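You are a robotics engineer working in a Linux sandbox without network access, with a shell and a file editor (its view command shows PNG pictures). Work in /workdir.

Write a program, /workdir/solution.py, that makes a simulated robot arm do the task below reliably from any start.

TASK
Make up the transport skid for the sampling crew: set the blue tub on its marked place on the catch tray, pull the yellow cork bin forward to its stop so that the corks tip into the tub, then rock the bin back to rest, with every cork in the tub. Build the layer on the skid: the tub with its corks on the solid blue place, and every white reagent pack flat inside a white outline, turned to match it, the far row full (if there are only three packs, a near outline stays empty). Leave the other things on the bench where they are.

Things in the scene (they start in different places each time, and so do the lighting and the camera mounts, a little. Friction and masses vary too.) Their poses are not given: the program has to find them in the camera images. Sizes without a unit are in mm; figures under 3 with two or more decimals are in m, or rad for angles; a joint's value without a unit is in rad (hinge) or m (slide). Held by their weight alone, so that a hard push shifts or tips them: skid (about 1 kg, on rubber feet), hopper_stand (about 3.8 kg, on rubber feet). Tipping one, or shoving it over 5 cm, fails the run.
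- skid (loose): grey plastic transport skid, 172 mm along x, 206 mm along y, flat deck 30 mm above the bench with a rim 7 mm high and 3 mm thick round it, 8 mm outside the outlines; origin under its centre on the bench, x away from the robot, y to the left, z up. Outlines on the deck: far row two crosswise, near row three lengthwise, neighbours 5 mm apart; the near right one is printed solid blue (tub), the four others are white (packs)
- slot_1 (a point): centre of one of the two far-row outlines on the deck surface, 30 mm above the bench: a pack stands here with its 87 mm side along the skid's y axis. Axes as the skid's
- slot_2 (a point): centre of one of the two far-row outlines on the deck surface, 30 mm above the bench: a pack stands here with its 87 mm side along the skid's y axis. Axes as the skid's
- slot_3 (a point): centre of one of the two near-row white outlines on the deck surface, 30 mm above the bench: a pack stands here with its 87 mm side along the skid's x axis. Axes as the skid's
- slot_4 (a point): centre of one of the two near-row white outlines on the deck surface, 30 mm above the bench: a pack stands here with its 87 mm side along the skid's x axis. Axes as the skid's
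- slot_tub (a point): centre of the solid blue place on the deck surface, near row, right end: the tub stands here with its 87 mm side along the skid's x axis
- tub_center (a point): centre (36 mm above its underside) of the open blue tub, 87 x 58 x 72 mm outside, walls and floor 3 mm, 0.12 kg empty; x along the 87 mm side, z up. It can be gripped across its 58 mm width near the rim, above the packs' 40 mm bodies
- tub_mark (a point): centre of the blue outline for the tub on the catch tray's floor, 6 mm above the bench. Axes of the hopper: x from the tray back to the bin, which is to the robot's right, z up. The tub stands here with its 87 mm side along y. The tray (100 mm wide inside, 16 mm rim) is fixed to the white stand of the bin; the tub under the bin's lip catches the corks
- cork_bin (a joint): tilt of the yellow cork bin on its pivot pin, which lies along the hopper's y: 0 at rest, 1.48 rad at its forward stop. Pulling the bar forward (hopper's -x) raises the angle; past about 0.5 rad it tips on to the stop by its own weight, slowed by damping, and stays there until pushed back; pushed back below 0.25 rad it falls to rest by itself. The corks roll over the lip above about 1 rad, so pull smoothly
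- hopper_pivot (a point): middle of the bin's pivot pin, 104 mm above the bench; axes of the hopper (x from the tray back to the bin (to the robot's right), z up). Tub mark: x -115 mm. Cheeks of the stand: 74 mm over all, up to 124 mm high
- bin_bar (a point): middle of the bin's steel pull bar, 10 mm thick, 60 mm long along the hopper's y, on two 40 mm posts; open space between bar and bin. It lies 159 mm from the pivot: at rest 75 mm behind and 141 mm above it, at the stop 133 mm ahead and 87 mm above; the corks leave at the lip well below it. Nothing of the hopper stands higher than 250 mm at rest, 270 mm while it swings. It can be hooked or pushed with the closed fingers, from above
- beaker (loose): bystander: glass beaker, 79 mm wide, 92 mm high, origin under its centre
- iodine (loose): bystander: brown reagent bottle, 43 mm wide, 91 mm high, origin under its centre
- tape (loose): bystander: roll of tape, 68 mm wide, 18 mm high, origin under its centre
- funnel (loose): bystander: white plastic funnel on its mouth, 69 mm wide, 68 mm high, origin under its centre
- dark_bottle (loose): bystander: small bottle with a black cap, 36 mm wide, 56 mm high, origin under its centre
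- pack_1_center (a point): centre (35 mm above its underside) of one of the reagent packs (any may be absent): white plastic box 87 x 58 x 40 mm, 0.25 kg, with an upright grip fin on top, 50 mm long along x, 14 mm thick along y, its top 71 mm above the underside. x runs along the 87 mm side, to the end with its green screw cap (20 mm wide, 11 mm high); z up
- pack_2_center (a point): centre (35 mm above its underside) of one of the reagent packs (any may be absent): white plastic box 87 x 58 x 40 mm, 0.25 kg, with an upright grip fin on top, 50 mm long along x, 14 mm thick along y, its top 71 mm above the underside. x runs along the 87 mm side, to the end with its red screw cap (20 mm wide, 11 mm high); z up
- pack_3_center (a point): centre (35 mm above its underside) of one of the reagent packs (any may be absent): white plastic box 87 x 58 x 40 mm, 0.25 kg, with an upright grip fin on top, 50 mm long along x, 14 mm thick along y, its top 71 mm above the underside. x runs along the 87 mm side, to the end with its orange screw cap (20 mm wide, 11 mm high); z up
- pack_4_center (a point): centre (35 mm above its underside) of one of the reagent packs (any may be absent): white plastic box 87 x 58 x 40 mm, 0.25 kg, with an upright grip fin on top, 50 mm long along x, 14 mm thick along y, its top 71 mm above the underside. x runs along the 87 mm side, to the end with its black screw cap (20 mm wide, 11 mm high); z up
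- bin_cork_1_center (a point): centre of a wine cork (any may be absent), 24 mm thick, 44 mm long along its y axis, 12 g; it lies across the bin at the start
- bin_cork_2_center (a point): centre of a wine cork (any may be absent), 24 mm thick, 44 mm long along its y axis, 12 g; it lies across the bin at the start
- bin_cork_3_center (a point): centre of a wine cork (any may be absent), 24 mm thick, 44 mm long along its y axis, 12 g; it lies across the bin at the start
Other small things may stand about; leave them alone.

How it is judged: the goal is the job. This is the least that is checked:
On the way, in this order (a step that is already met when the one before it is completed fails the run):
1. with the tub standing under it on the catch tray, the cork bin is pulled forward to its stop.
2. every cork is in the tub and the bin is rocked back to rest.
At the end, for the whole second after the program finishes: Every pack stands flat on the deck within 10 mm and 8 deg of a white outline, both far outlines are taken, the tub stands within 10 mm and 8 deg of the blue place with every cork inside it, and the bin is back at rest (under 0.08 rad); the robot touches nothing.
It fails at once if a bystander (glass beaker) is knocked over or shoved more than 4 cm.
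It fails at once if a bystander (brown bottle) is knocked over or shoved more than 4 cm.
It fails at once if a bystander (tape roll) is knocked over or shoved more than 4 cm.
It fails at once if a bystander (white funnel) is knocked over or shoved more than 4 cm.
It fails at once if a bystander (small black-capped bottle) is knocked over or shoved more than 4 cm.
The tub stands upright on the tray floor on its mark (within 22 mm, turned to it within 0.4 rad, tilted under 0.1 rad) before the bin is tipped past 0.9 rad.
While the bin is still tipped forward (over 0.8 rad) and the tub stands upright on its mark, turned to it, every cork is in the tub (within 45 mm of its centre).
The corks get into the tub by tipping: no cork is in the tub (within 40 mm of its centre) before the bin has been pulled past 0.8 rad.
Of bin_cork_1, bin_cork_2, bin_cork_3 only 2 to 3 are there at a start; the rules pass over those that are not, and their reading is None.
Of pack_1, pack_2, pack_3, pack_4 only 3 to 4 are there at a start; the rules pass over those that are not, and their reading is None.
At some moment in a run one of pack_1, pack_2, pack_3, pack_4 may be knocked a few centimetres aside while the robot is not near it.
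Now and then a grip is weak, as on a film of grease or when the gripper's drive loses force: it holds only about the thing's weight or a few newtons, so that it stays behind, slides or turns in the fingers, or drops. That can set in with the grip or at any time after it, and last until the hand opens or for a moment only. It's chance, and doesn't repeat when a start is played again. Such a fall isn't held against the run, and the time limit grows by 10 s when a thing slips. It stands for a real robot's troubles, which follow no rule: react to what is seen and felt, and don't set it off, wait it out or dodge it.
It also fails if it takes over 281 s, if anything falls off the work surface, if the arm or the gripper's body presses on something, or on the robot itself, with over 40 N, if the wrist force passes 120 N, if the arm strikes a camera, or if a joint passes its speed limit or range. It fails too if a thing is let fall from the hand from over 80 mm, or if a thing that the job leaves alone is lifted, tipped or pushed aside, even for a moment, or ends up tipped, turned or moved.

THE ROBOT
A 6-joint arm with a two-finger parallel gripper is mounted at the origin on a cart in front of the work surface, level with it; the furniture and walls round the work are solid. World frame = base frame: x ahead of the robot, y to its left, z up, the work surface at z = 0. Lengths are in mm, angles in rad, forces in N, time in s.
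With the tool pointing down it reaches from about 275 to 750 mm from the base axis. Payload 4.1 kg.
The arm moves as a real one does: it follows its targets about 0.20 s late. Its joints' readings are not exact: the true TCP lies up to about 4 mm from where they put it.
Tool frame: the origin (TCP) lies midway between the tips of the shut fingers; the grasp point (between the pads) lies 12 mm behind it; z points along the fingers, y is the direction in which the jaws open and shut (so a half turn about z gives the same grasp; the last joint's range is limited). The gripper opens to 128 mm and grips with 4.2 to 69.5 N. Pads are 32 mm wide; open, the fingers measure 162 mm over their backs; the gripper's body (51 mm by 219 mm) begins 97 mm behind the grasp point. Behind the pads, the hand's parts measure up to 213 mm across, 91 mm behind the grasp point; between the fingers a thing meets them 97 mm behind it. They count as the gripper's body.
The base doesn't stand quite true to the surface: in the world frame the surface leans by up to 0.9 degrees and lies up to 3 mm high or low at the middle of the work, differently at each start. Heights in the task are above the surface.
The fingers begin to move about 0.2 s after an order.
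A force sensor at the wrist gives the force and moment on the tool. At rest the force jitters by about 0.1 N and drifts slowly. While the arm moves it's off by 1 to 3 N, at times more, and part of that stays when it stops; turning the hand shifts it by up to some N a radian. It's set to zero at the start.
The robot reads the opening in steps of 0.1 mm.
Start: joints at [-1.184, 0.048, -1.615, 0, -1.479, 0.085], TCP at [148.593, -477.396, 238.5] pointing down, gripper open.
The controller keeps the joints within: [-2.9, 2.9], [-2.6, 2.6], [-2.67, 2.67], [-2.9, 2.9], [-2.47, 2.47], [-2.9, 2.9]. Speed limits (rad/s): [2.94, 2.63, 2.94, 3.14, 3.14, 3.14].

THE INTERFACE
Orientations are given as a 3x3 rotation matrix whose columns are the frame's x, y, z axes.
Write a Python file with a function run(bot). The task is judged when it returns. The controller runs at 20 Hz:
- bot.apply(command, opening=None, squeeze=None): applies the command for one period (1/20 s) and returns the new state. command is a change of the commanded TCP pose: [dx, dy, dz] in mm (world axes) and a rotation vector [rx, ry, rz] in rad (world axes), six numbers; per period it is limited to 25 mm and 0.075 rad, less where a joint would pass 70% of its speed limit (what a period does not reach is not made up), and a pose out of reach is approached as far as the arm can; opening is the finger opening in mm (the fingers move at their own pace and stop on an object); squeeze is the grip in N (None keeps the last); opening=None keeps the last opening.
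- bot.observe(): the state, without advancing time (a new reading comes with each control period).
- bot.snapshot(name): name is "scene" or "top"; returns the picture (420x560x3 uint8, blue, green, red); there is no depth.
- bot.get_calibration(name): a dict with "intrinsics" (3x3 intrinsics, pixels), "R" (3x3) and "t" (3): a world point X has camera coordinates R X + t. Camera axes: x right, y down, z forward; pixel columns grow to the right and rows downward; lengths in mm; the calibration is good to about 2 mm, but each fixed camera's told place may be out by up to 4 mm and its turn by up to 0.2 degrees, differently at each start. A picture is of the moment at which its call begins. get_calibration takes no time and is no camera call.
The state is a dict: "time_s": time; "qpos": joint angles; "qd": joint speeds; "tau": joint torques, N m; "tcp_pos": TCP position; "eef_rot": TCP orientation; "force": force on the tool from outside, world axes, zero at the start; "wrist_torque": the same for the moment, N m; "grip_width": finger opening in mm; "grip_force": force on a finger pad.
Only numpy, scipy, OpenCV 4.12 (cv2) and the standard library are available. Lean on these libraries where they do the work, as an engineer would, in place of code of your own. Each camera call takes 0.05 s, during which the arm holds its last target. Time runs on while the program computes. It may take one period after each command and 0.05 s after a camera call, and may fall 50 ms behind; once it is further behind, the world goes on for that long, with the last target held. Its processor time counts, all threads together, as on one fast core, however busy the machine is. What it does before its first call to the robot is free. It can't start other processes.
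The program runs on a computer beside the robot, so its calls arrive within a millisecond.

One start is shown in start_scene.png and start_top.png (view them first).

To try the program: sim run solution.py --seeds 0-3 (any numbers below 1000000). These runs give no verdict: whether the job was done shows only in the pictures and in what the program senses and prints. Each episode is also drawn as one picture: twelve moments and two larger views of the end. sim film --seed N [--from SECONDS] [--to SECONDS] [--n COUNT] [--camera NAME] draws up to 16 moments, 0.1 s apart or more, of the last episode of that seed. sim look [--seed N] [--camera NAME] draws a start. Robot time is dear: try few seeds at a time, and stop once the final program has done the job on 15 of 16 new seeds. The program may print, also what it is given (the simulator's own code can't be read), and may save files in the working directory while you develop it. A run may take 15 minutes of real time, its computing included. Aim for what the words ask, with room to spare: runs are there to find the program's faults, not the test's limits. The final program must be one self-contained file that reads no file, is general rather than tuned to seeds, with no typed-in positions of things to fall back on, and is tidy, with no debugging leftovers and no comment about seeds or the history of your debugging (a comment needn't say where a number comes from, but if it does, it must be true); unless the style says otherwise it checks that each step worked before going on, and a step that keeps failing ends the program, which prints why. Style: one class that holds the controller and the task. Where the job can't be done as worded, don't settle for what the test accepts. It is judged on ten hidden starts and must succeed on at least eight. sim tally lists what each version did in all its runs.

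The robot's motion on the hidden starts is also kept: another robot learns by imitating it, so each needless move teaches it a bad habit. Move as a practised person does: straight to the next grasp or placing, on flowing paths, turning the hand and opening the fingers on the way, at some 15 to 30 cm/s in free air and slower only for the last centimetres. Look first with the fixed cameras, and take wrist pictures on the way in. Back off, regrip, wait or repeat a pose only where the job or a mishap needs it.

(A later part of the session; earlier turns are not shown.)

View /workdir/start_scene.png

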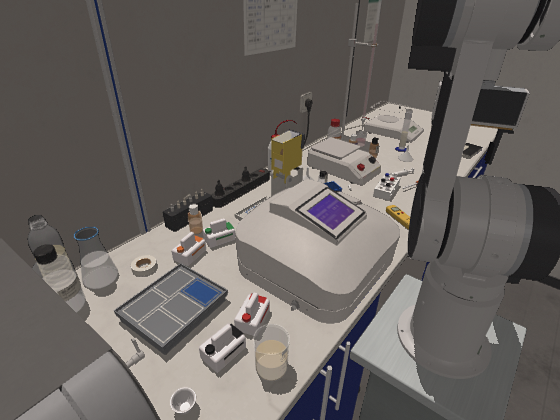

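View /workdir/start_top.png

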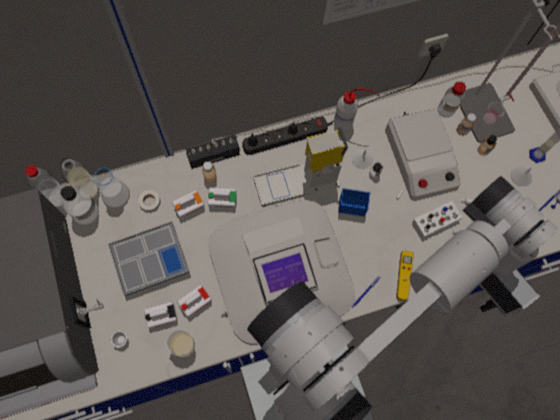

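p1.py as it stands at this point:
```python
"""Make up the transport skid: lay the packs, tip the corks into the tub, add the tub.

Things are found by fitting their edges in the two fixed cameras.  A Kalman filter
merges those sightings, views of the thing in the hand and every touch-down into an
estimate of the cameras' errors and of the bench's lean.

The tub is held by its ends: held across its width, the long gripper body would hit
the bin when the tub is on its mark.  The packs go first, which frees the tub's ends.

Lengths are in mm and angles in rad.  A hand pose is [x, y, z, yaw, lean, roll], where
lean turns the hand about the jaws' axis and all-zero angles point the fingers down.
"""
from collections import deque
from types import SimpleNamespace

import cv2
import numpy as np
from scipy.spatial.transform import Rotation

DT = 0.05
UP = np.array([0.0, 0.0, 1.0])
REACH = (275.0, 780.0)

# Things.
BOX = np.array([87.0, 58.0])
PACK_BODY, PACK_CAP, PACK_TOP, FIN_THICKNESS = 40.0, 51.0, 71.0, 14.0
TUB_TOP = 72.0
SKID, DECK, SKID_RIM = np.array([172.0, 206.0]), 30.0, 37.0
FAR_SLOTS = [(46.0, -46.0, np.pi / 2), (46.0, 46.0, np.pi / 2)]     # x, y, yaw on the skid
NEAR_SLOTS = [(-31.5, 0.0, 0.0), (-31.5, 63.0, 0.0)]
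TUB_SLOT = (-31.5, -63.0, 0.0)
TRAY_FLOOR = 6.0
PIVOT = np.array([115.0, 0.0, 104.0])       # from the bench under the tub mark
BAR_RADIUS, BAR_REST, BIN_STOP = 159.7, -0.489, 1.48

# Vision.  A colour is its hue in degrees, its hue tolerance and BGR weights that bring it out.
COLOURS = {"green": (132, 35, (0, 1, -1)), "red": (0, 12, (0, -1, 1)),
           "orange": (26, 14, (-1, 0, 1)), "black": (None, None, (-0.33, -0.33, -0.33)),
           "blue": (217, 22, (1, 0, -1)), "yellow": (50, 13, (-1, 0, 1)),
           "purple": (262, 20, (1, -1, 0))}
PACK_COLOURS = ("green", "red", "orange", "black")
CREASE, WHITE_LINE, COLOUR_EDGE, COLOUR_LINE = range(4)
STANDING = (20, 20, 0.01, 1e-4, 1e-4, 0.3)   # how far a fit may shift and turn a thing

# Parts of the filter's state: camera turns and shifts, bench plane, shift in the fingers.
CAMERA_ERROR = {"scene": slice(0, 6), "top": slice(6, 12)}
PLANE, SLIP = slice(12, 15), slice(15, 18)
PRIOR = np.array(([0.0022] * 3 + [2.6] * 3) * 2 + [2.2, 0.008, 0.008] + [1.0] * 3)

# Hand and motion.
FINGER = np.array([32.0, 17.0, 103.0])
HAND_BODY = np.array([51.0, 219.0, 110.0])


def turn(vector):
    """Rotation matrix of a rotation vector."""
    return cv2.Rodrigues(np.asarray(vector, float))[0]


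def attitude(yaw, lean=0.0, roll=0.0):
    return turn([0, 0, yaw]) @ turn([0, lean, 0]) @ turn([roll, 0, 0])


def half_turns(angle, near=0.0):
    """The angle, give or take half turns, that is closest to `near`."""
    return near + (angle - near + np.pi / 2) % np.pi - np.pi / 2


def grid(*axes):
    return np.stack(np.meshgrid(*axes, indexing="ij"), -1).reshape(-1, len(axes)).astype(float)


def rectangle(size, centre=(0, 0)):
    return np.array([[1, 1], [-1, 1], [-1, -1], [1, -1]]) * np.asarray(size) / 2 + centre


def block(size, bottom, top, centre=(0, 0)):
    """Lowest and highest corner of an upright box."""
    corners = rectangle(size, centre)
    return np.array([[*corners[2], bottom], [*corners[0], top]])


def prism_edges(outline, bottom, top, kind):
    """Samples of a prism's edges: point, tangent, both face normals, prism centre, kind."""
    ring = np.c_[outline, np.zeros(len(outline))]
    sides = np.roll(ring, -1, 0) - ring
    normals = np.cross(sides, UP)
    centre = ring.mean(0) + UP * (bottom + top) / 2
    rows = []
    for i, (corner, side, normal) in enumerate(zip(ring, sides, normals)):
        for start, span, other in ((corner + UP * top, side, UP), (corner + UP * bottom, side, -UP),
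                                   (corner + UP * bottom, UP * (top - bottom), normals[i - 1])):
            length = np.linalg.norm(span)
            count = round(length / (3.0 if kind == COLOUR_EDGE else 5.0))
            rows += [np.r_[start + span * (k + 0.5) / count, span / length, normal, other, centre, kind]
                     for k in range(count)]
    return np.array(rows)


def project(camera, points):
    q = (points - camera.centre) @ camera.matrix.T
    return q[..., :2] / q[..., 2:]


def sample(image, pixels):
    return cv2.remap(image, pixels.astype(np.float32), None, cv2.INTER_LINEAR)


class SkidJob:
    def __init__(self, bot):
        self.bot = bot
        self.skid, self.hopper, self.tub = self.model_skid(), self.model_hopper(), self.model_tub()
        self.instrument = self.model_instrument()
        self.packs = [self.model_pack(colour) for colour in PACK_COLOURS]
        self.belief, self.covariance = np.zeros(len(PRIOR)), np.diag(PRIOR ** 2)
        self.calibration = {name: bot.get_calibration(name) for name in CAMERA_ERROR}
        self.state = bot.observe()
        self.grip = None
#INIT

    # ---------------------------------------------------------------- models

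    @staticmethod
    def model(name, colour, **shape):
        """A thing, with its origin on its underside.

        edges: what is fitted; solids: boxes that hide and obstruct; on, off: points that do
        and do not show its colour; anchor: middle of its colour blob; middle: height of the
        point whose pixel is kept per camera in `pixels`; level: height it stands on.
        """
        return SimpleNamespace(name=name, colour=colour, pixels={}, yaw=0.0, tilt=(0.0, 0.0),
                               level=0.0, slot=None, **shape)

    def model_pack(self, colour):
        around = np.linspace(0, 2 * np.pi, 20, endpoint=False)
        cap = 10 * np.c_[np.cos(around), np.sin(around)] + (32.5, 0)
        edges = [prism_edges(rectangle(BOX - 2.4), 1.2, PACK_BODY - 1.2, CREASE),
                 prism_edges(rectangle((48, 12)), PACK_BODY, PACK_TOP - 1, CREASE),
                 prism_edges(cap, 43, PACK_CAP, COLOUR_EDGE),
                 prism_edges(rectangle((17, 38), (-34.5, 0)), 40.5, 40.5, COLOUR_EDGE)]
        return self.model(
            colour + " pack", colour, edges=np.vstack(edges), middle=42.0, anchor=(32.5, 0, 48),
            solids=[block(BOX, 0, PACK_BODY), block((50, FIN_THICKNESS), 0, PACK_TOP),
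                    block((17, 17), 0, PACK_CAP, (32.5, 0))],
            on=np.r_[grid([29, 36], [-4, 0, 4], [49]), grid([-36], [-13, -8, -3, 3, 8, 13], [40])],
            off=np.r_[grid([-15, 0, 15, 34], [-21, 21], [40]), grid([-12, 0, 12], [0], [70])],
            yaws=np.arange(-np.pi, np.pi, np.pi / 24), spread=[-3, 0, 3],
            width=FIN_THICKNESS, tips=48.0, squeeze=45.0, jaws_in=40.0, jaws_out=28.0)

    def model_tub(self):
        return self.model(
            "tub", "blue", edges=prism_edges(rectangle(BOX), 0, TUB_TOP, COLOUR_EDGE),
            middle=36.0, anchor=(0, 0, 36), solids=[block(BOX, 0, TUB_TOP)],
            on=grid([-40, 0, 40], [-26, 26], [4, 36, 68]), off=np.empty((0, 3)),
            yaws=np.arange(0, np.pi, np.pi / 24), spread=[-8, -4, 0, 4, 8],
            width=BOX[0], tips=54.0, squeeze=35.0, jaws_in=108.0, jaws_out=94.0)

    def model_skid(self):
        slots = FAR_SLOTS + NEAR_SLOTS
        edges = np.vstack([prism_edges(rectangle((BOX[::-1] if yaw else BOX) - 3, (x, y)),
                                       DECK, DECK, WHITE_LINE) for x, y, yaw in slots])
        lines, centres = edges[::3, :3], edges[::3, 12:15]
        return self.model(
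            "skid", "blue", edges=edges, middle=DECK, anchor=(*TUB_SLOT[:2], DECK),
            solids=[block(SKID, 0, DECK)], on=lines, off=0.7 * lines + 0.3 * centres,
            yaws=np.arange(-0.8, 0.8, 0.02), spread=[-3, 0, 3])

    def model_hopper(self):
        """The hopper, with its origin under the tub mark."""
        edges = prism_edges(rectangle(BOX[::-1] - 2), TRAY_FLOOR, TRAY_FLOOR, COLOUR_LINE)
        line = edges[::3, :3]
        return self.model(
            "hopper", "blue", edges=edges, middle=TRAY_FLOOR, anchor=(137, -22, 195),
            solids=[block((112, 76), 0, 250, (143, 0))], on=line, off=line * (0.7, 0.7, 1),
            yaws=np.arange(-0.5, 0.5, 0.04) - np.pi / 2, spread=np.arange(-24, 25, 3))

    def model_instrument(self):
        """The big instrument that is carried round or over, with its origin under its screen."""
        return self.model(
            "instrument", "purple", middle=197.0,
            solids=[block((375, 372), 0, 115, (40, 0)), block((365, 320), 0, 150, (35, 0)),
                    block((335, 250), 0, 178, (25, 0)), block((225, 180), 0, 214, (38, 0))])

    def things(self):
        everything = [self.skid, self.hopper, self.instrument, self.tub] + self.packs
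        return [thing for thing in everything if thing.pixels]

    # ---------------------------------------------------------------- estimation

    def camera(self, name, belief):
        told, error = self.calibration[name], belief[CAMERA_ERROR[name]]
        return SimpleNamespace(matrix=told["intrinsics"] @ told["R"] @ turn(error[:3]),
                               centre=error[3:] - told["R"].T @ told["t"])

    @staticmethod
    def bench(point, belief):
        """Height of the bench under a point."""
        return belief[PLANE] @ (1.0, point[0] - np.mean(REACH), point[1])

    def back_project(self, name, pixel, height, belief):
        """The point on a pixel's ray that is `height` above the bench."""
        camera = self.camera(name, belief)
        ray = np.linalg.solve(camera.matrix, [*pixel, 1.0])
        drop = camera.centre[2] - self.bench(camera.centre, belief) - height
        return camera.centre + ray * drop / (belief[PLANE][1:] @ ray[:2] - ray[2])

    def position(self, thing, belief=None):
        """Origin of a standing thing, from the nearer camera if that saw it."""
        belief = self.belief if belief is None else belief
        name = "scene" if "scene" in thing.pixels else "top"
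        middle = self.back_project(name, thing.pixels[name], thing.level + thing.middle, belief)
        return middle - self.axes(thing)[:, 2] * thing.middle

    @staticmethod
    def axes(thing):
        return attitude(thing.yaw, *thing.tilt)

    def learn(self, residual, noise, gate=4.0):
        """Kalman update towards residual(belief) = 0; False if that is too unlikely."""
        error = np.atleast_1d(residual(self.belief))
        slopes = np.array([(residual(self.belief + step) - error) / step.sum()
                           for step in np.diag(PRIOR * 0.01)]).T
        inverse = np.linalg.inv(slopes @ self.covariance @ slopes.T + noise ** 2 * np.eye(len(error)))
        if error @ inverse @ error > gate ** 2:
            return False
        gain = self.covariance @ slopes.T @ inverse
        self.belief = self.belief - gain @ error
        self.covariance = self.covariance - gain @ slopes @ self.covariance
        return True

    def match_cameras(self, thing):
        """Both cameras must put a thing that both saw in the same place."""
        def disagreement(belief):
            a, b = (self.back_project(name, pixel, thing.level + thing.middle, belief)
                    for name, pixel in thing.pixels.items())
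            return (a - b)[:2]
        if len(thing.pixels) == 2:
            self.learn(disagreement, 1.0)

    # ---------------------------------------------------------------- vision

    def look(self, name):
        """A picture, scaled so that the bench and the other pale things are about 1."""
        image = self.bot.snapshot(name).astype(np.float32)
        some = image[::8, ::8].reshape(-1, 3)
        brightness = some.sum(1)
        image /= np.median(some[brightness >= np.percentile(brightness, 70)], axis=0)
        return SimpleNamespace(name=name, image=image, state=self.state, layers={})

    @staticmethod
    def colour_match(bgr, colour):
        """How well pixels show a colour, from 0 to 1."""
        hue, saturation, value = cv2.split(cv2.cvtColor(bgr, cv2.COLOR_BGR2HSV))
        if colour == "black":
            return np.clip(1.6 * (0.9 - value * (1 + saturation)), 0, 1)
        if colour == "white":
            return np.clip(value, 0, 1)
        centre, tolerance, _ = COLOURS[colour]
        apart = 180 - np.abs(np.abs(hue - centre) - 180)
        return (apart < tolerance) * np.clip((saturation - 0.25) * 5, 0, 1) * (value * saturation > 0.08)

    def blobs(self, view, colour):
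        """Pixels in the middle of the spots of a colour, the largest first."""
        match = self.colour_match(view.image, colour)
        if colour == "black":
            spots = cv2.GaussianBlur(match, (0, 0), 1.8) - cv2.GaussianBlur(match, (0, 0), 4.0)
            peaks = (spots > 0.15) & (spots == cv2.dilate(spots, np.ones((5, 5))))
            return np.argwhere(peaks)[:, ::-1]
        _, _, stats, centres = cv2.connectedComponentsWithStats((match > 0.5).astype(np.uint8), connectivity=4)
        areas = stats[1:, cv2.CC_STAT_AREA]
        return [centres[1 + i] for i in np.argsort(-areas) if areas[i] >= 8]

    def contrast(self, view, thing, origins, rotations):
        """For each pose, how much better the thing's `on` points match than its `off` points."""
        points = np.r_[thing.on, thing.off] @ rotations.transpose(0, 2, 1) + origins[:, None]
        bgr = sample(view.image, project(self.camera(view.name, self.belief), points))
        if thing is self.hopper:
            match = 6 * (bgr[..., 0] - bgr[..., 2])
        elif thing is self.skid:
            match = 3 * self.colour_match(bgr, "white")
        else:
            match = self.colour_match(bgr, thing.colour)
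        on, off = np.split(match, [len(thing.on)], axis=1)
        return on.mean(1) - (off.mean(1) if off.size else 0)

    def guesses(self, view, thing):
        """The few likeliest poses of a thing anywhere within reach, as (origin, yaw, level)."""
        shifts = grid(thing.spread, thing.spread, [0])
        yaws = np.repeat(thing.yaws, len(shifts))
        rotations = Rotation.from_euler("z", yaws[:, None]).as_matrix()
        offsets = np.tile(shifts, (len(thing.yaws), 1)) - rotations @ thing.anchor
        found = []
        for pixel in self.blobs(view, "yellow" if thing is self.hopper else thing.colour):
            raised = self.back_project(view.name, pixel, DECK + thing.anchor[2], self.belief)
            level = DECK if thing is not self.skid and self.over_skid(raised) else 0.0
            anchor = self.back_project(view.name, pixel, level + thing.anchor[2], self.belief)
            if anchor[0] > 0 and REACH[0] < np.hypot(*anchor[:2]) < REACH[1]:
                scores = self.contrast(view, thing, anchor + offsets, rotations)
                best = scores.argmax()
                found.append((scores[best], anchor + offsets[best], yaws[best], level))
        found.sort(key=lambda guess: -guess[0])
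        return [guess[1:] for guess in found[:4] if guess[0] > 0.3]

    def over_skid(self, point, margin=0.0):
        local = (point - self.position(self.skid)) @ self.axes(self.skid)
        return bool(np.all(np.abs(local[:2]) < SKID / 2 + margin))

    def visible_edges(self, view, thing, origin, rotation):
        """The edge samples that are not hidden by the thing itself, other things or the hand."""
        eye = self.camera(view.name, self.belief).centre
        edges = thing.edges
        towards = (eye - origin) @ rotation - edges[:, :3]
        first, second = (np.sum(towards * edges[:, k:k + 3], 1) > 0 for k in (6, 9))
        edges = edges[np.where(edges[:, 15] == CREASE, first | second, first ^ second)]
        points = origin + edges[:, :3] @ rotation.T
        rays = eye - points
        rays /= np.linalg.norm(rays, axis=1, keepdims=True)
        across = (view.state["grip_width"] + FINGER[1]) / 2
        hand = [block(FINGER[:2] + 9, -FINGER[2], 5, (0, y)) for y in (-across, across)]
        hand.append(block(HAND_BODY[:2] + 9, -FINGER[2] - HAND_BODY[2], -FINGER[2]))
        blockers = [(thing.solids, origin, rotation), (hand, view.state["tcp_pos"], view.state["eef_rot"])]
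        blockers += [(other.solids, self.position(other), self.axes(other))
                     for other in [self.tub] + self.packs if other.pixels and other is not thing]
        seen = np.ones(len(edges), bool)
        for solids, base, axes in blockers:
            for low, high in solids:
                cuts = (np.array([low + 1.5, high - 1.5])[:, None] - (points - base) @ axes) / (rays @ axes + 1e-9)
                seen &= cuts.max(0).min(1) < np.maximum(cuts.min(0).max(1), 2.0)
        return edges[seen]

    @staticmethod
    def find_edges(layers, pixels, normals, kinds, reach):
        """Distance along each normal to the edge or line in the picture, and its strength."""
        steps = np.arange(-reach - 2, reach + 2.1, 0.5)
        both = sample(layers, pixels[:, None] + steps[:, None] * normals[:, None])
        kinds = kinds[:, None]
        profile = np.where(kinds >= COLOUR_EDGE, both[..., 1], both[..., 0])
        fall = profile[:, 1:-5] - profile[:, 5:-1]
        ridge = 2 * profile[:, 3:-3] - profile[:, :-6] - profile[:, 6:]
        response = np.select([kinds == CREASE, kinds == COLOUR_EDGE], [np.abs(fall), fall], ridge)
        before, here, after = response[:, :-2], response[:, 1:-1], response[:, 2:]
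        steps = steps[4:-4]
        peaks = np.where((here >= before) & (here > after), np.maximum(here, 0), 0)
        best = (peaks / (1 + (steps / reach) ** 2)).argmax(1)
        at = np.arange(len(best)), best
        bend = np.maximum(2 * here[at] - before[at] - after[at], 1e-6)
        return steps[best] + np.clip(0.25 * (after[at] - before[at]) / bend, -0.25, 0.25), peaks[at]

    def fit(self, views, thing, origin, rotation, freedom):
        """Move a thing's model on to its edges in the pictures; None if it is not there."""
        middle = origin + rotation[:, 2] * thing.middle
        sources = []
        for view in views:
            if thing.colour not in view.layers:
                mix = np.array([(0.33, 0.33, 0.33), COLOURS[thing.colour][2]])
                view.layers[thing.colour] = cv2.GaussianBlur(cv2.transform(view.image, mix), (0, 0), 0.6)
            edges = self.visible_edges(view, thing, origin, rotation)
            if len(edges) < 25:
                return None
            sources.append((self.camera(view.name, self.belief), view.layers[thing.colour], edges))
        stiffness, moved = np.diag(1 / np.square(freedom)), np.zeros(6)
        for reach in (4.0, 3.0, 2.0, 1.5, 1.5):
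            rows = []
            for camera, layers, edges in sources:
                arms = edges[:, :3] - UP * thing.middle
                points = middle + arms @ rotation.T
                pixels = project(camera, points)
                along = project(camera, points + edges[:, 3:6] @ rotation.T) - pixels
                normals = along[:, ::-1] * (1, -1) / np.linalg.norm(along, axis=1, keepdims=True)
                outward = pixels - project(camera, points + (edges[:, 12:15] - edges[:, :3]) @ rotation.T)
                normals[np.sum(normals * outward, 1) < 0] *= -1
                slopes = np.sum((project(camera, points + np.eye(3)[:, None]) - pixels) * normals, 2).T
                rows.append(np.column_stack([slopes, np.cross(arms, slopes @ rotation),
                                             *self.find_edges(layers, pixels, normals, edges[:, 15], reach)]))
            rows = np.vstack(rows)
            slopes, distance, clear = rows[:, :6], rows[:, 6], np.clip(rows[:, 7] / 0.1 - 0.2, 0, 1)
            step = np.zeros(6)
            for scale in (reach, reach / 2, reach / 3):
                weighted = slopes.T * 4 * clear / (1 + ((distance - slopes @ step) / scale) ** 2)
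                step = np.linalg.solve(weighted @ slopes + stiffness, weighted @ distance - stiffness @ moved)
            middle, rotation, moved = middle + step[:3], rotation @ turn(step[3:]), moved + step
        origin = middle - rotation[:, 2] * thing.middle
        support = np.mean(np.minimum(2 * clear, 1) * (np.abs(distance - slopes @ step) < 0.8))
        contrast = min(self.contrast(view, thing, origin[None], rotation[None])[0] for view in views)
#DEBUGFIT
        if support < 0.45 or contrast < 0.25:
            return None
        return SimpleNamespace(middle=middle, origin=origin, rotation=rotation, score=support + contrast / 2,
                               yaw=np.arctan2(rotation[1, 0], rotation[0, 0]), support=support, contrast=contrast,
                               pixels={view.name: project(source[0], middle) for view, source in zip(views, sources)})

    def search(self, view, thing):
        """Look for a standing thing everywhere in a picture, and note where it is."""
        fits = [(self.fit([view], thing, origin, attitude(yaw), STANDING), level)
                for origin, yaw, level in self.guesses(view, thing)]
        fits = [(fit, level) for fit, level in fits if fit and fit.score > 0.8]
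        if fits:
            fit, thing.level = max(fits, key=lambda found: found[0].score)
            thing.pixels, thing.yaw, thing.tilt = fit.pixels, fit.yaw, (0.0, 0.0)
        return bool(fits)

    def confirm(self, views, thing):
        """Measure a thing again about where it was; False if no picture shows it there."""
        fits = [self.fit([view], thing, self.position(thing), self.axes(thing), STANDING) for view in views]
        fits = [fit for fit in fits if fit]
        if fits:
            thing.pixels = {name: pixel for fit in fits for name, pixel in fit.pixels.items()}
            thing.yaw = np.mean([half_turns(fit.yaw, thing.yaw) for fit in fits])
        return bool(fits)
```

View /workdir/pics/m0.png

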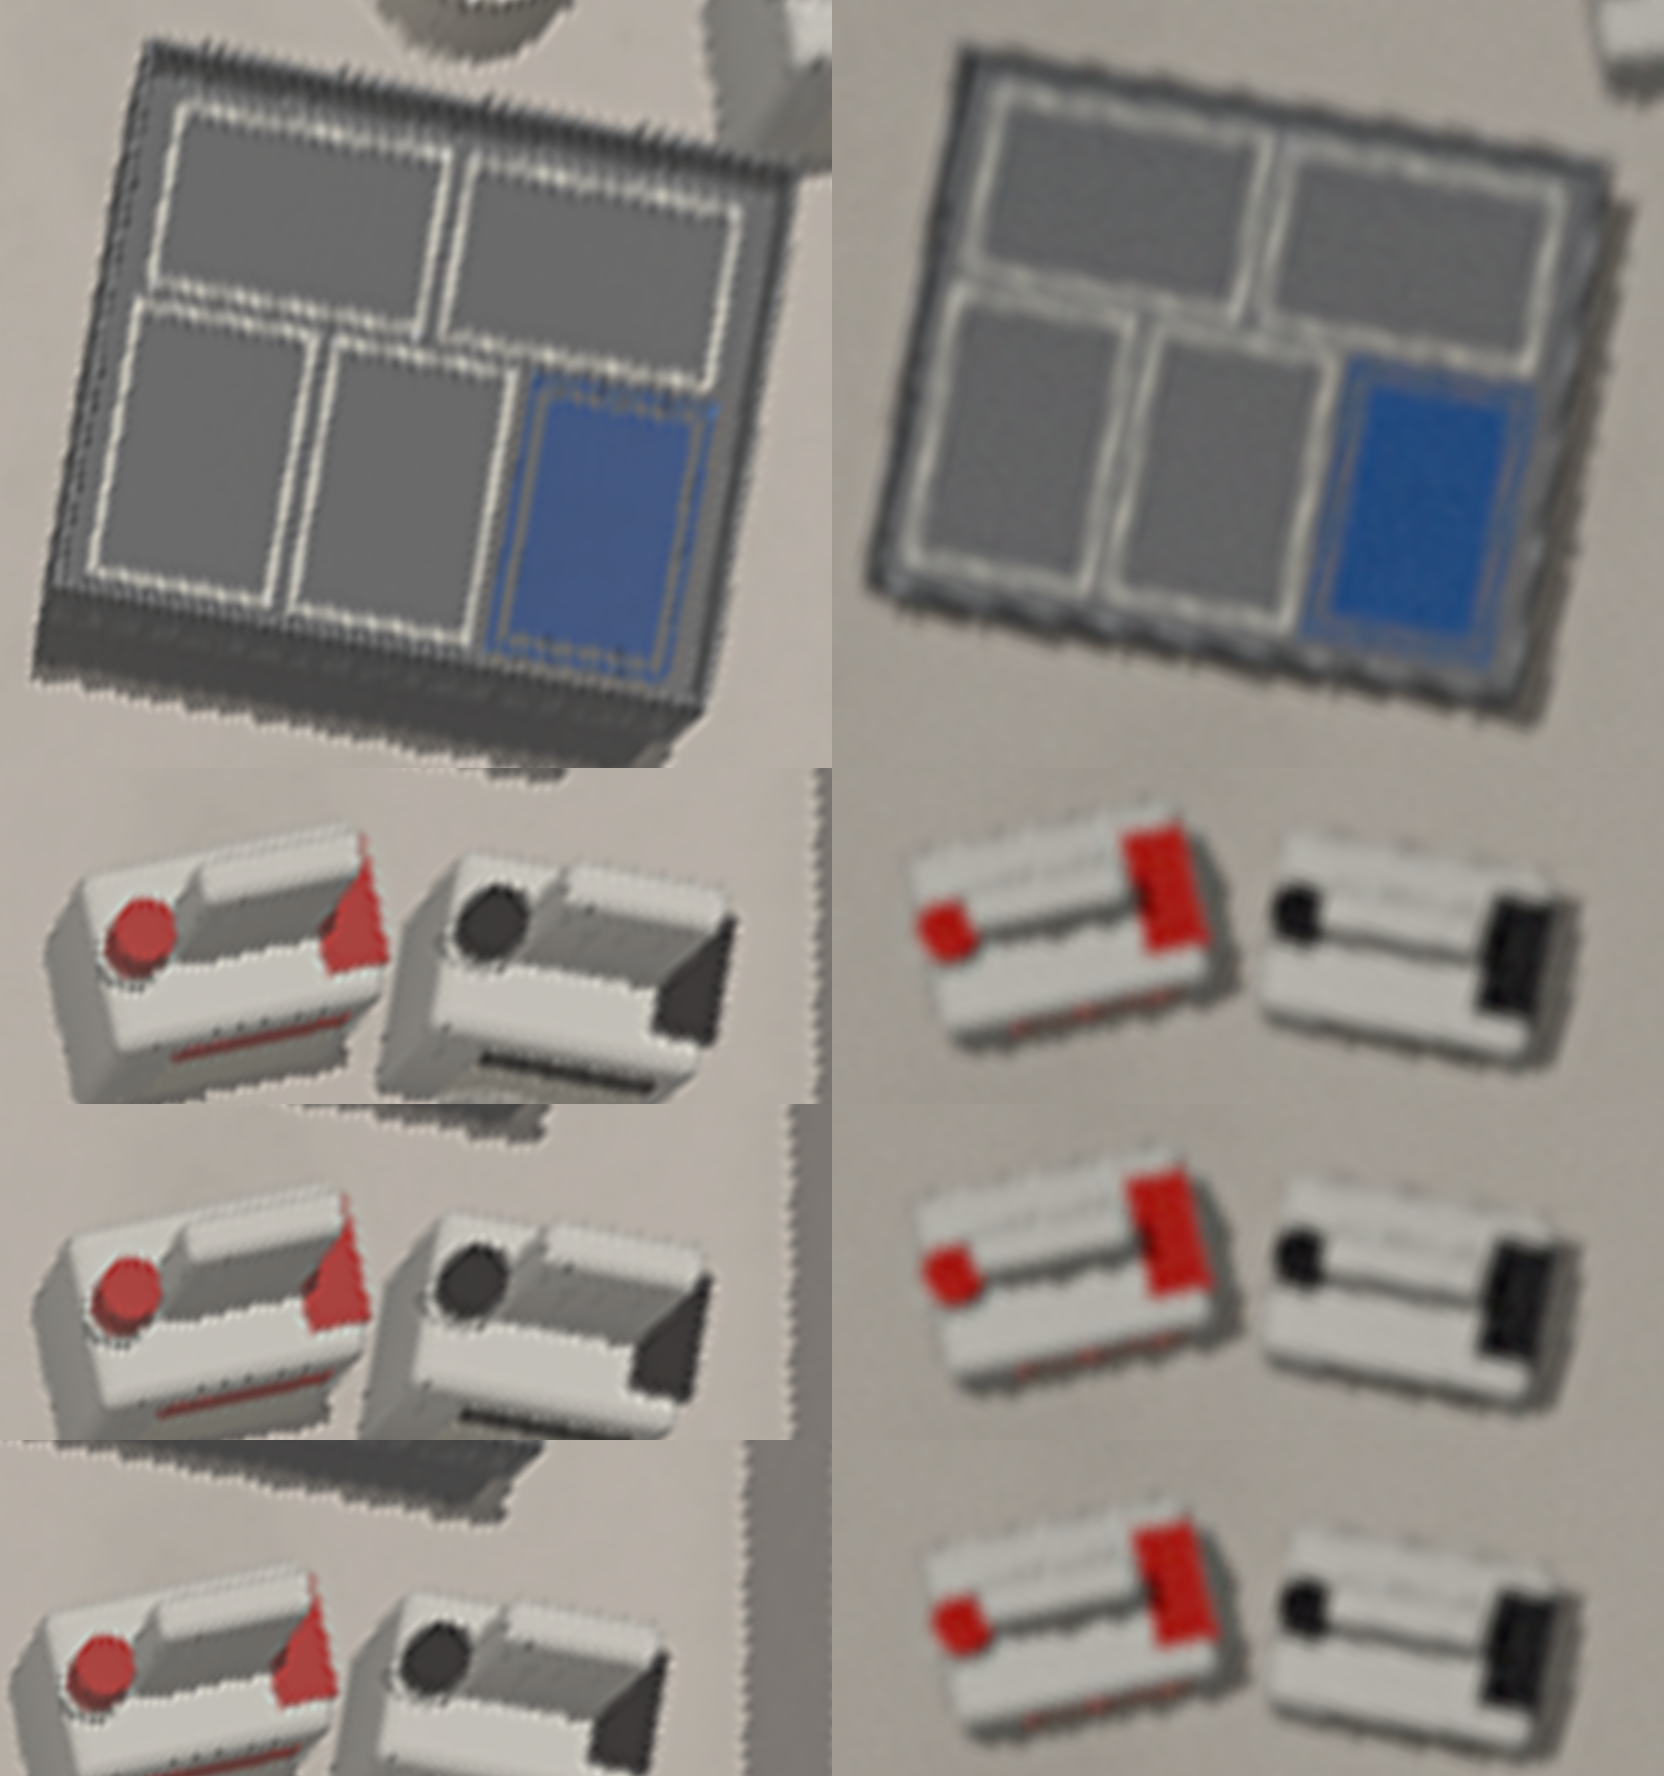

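```bash
cd /workdir; sed -i 's/off=0.7 \* lines + 0.3 \* centres/off=(lines + centres) \/ 2/; s/match = 3 \* self.colour_match(bgr, "white")/match = 5 * np.minimum(bgr.mean(2), 1)/; s/if anchor\[0\] > 0 and/if anchor[0] > 200 and/' p1.py
python3 - <<'E'
s=open('p1.py').read()
s=s.replace('''        if colour == "white":
            return np.clip(value, 0, 1)
''','').replace("        self.bot = bot\n","        cv2.setNumThreads(1)\n        self.bot = bot\n")
open('p1.py','w').write(s)
E
cat >> t1.py <<'E'
from collections import defaultdict
G=defaultdict(list)
for cam,name,e,px,n,r,cl,sl,rot in RES:
    for i in range(len(e)):
        if cl[i]<.6: continue
        p=e[i,:3]; t=np.abs(e[i,3:6]).argmax(); c=e[i,12:15]
        if abs(c[0]-32.5)<3: key=('cap',int(np.round(np.arctan2(p[1],p[0]-c[0])/(np.pi/2)))%4)
        else:
            q=p.round(1).tolist(); q[t]='*'; key=('patch' if c[0]<-20 else 'fin' if c[2]>45 else 'body',str(q))
        G[(cam,)+key].append(r[i]/np.linalg.norm(sl[i,:3]))
for k in sorted(G):
    if len(G[k])>25: print('RES',k,len(G[k]),'%.2f  sd %.2f'%(np.median(G[k]),np.std(G[k])))
E
OMP_NUM_THREADS=1 OPENBLAS_NUM_THREADS=1 python3 t1.py | grep -E '^(RES|t )'
```

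View /workdir/pics/m0.png

```text
t 1.328356239 plane [-0.1 -0.1  0.4] instr [332.6 -32.  196.9]
t 0.9386286189999997 plane [-1.3  0.3  0.4] instr [333.5 -26.9 194.7]
t 0.9768668349999996 plane [-0.3  0.7 -0.1] instr [329.8 -26.8 194.3]
t 0.9814102770000002 plane [ 0.4 -0.2  0. ] instr [335.2 -30.5 198.2]
t 0.9425766590000002 plane [-0.1 -0.   0.6] instr [335.7 -30.4 196.6]
t 0.9793603510000004 plane [-0.1 -0.2  0.3] instr [342.1 -35.8 197.2]
t 0.8194740869999997 plane [-0.7  0.5  0.6] instr [333.9 -32.4 194.2]
t 1.2571532350000005 plane [-0.7 -0.2  0. ] instr [335.9 -26.7 197.2]
t 1.2957043539999997 plane [ 0.5 -0.1  0.2] instr [335.9 -26.8 197.6]
t 0.9723647200000016 plane [ 0.  -0.1  0.5] instr [337.1 -31.5 197.1]
t 0.8464302430000004 plane [-0.7  0.3 -0.2] instr [328.2 -25.7 195.3]
RES ('scene', 'body', "['*', -27.8, 38.8]") 220 -1.38  sd 1.65
RES ('scene', 'body', "['*', 27.8, 1.2]") 468 0.30  sd 1.72
RES ('scene', 'body', "['*', 27.8, 38.8]") 546 0.55  sd 1.12
RES ('scene', 'body', "[-42.3, '*', 38.8]") 266 2.41  sd 2.08
RES ('scene', 'body', "[-42.3, 27.8, '*']") 209 -0.70  sd 1.52
RES ('scene', 'body', "[42.3, '*', 1.2]") 325 0.09  sd 1.66
RES ('scene', 'body', "[42.3, '*', 38.8]") 354 0.30  sd 1.77
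RES ('scene', 'body', "[42.3, -27.8, '*']") 239 0.20  sd 1.49
RES ('scene', 'body', "[42.3, 27.8, '*']") 119 0.11  sd 2.04
RES ('scene', 'cap', 0) 187 -0.41  sd 1.11
RES ('scene', 'cap', 1) 178 -1.32  sd 1.52
RES ('scene', 'cap', 2) 214 -1.27  sd 0.98
RES ('scene', 'cap', 3) 210 0.01  sd 0.48
RES ('scene', 'fin', "['*', -6.0, 70.0]") 147 -0.94  sd 1.34
RES ('scene', 'fin', "['*', 6.0, 40.0]") 308 -0.53  sd 1.41
RES ('scene', 'fin', "['*', 6.0, 70.0]") 350 0.23  sd 0.73
RES ('scene', 'fin', "[-24.0, '*', 70.0]") 42 -1.09  sd 2.06
RES ('scene', 'fin', "[-24.0, 6.0, '*']") 145 -0.32  sd 1.67
RES ('scene', 'fin', "[24.0, '*', 70.0]") 70 -0.38  sd 1.03
RES ('scene', 'fin', "[24.0, -6.0, '*']") 146 0.17  sd 1.49
RES ('scene', 'fin', "[24.0, 6.0, '*']") 122 0.54  sd 1.87
RES ('scene', 'patch', "['*', -19.0, 40.5]") 54 2.06  sd 0.88
RES ('scene', 'patch', "['*', 19.0, 40.5]") 206 -0.25  sd 0.78
RES ('scene', 'patch', "[-26.0, '*', 40.5]") 200 0.68  sd 0.72
RES ('scene', 'patch', "[-43.0, '*', 40.5]") 382 1.48  sd 0.62
RES ('top', 'body', "['*', -27.8, 38.8]") 139 -1.81  sd 1.63
RES ('top', 'body', "['*', 27.8, 1.2]") 601 0.45  sd 1.54
RES ('top', 'body', "['*', 27.8, 38.8]") 643 0.06  sd 0.81
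RES ('top', 'body', "[-42.3, '*', 1.2]") 190 0.33  sd 2.02
RES ('top', 'body', "[-42.3, '*', 38.8]") 350 1.29  sd 2.10
RES ('top', 'body', "[-42.3, -27.8, '*']") 98 0.59  sd 1.86
RES ('top', 'body', "[-42.3, 27.8, '*']") 236 0.61  sd 2.22
RES ('top', 'body', "[42.3, '*', 1.2]") 189 0.57  sd 2.48
RES ('top', 'body', "[42.3, '*', 38.8]") 307 0.10  sd 2.09
RES ('top', 'body', "[42.3, -27.8, '*']") 102 0.71  sd 2.94
RES ('top', 'body', "[42.3, 27.8, '*']") 256 0.99  sd 1.89
RES ('top', 'cap', 0) 254 -0.88  sd 0.93
RES ('top', 'cap', 1) 205 -2.86  sd 1.02
RES ('top', 'cap', 2) 116 -2.87  sd 1.19
RES ('top', 'cap', 3) 192 -1.46  sd 1.09
RES ('top', 'fin', "['*', -6.0, 70.0]") 43 -1.16  sd 2.26
RES ('top', 'fin', "['*', 6.0, 40.0]") 362 0.22  sd 1.54
RES ('top', 'fin', "['*', 6.0, 70.0]") 380 -0.50  sd 0.70
RES ('top', 'fin', "[-24.0, '*', 40.0]") 31 -1.15  sd 2.00
RES ('top', 'fin', "[-24.0, '*', 70.0]") 76 0.62  sd 1.10
RES ('top', 'fin', "[-24.0, -6.0, '*']") 105 -0.22  sd 2.62
RES ('top', 'fin', "[-24.0, 6.0, '*']") 199 -0.14  sd 1.98
RES ('top', 'fin', "[24.0, '*', 70.0]") 67 1.04  sd 1.25
RES ('top', 'fin', "[24.0, -6.0, '*']") 83 0.14  sd 2.16
RES ('top', 'fin', "[24.0, 6.0, '*']") 175 0.62  sd 2.18
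RES ('top', 'patch', "['*', -19.0, 40.5]") 228 0.18  sd 1.00
RES ('top', 'patch', "['*', 19.0, 40.5]") 228 -1.01  sd 0.65
RES ('top', 'patch', "[-26.0, '*', 40.5]") 422 1.25  sd 1.20
RES ('top', 'patch', "[-43.0, '*', 40.5]") 489 0.19  sd 0.84
```

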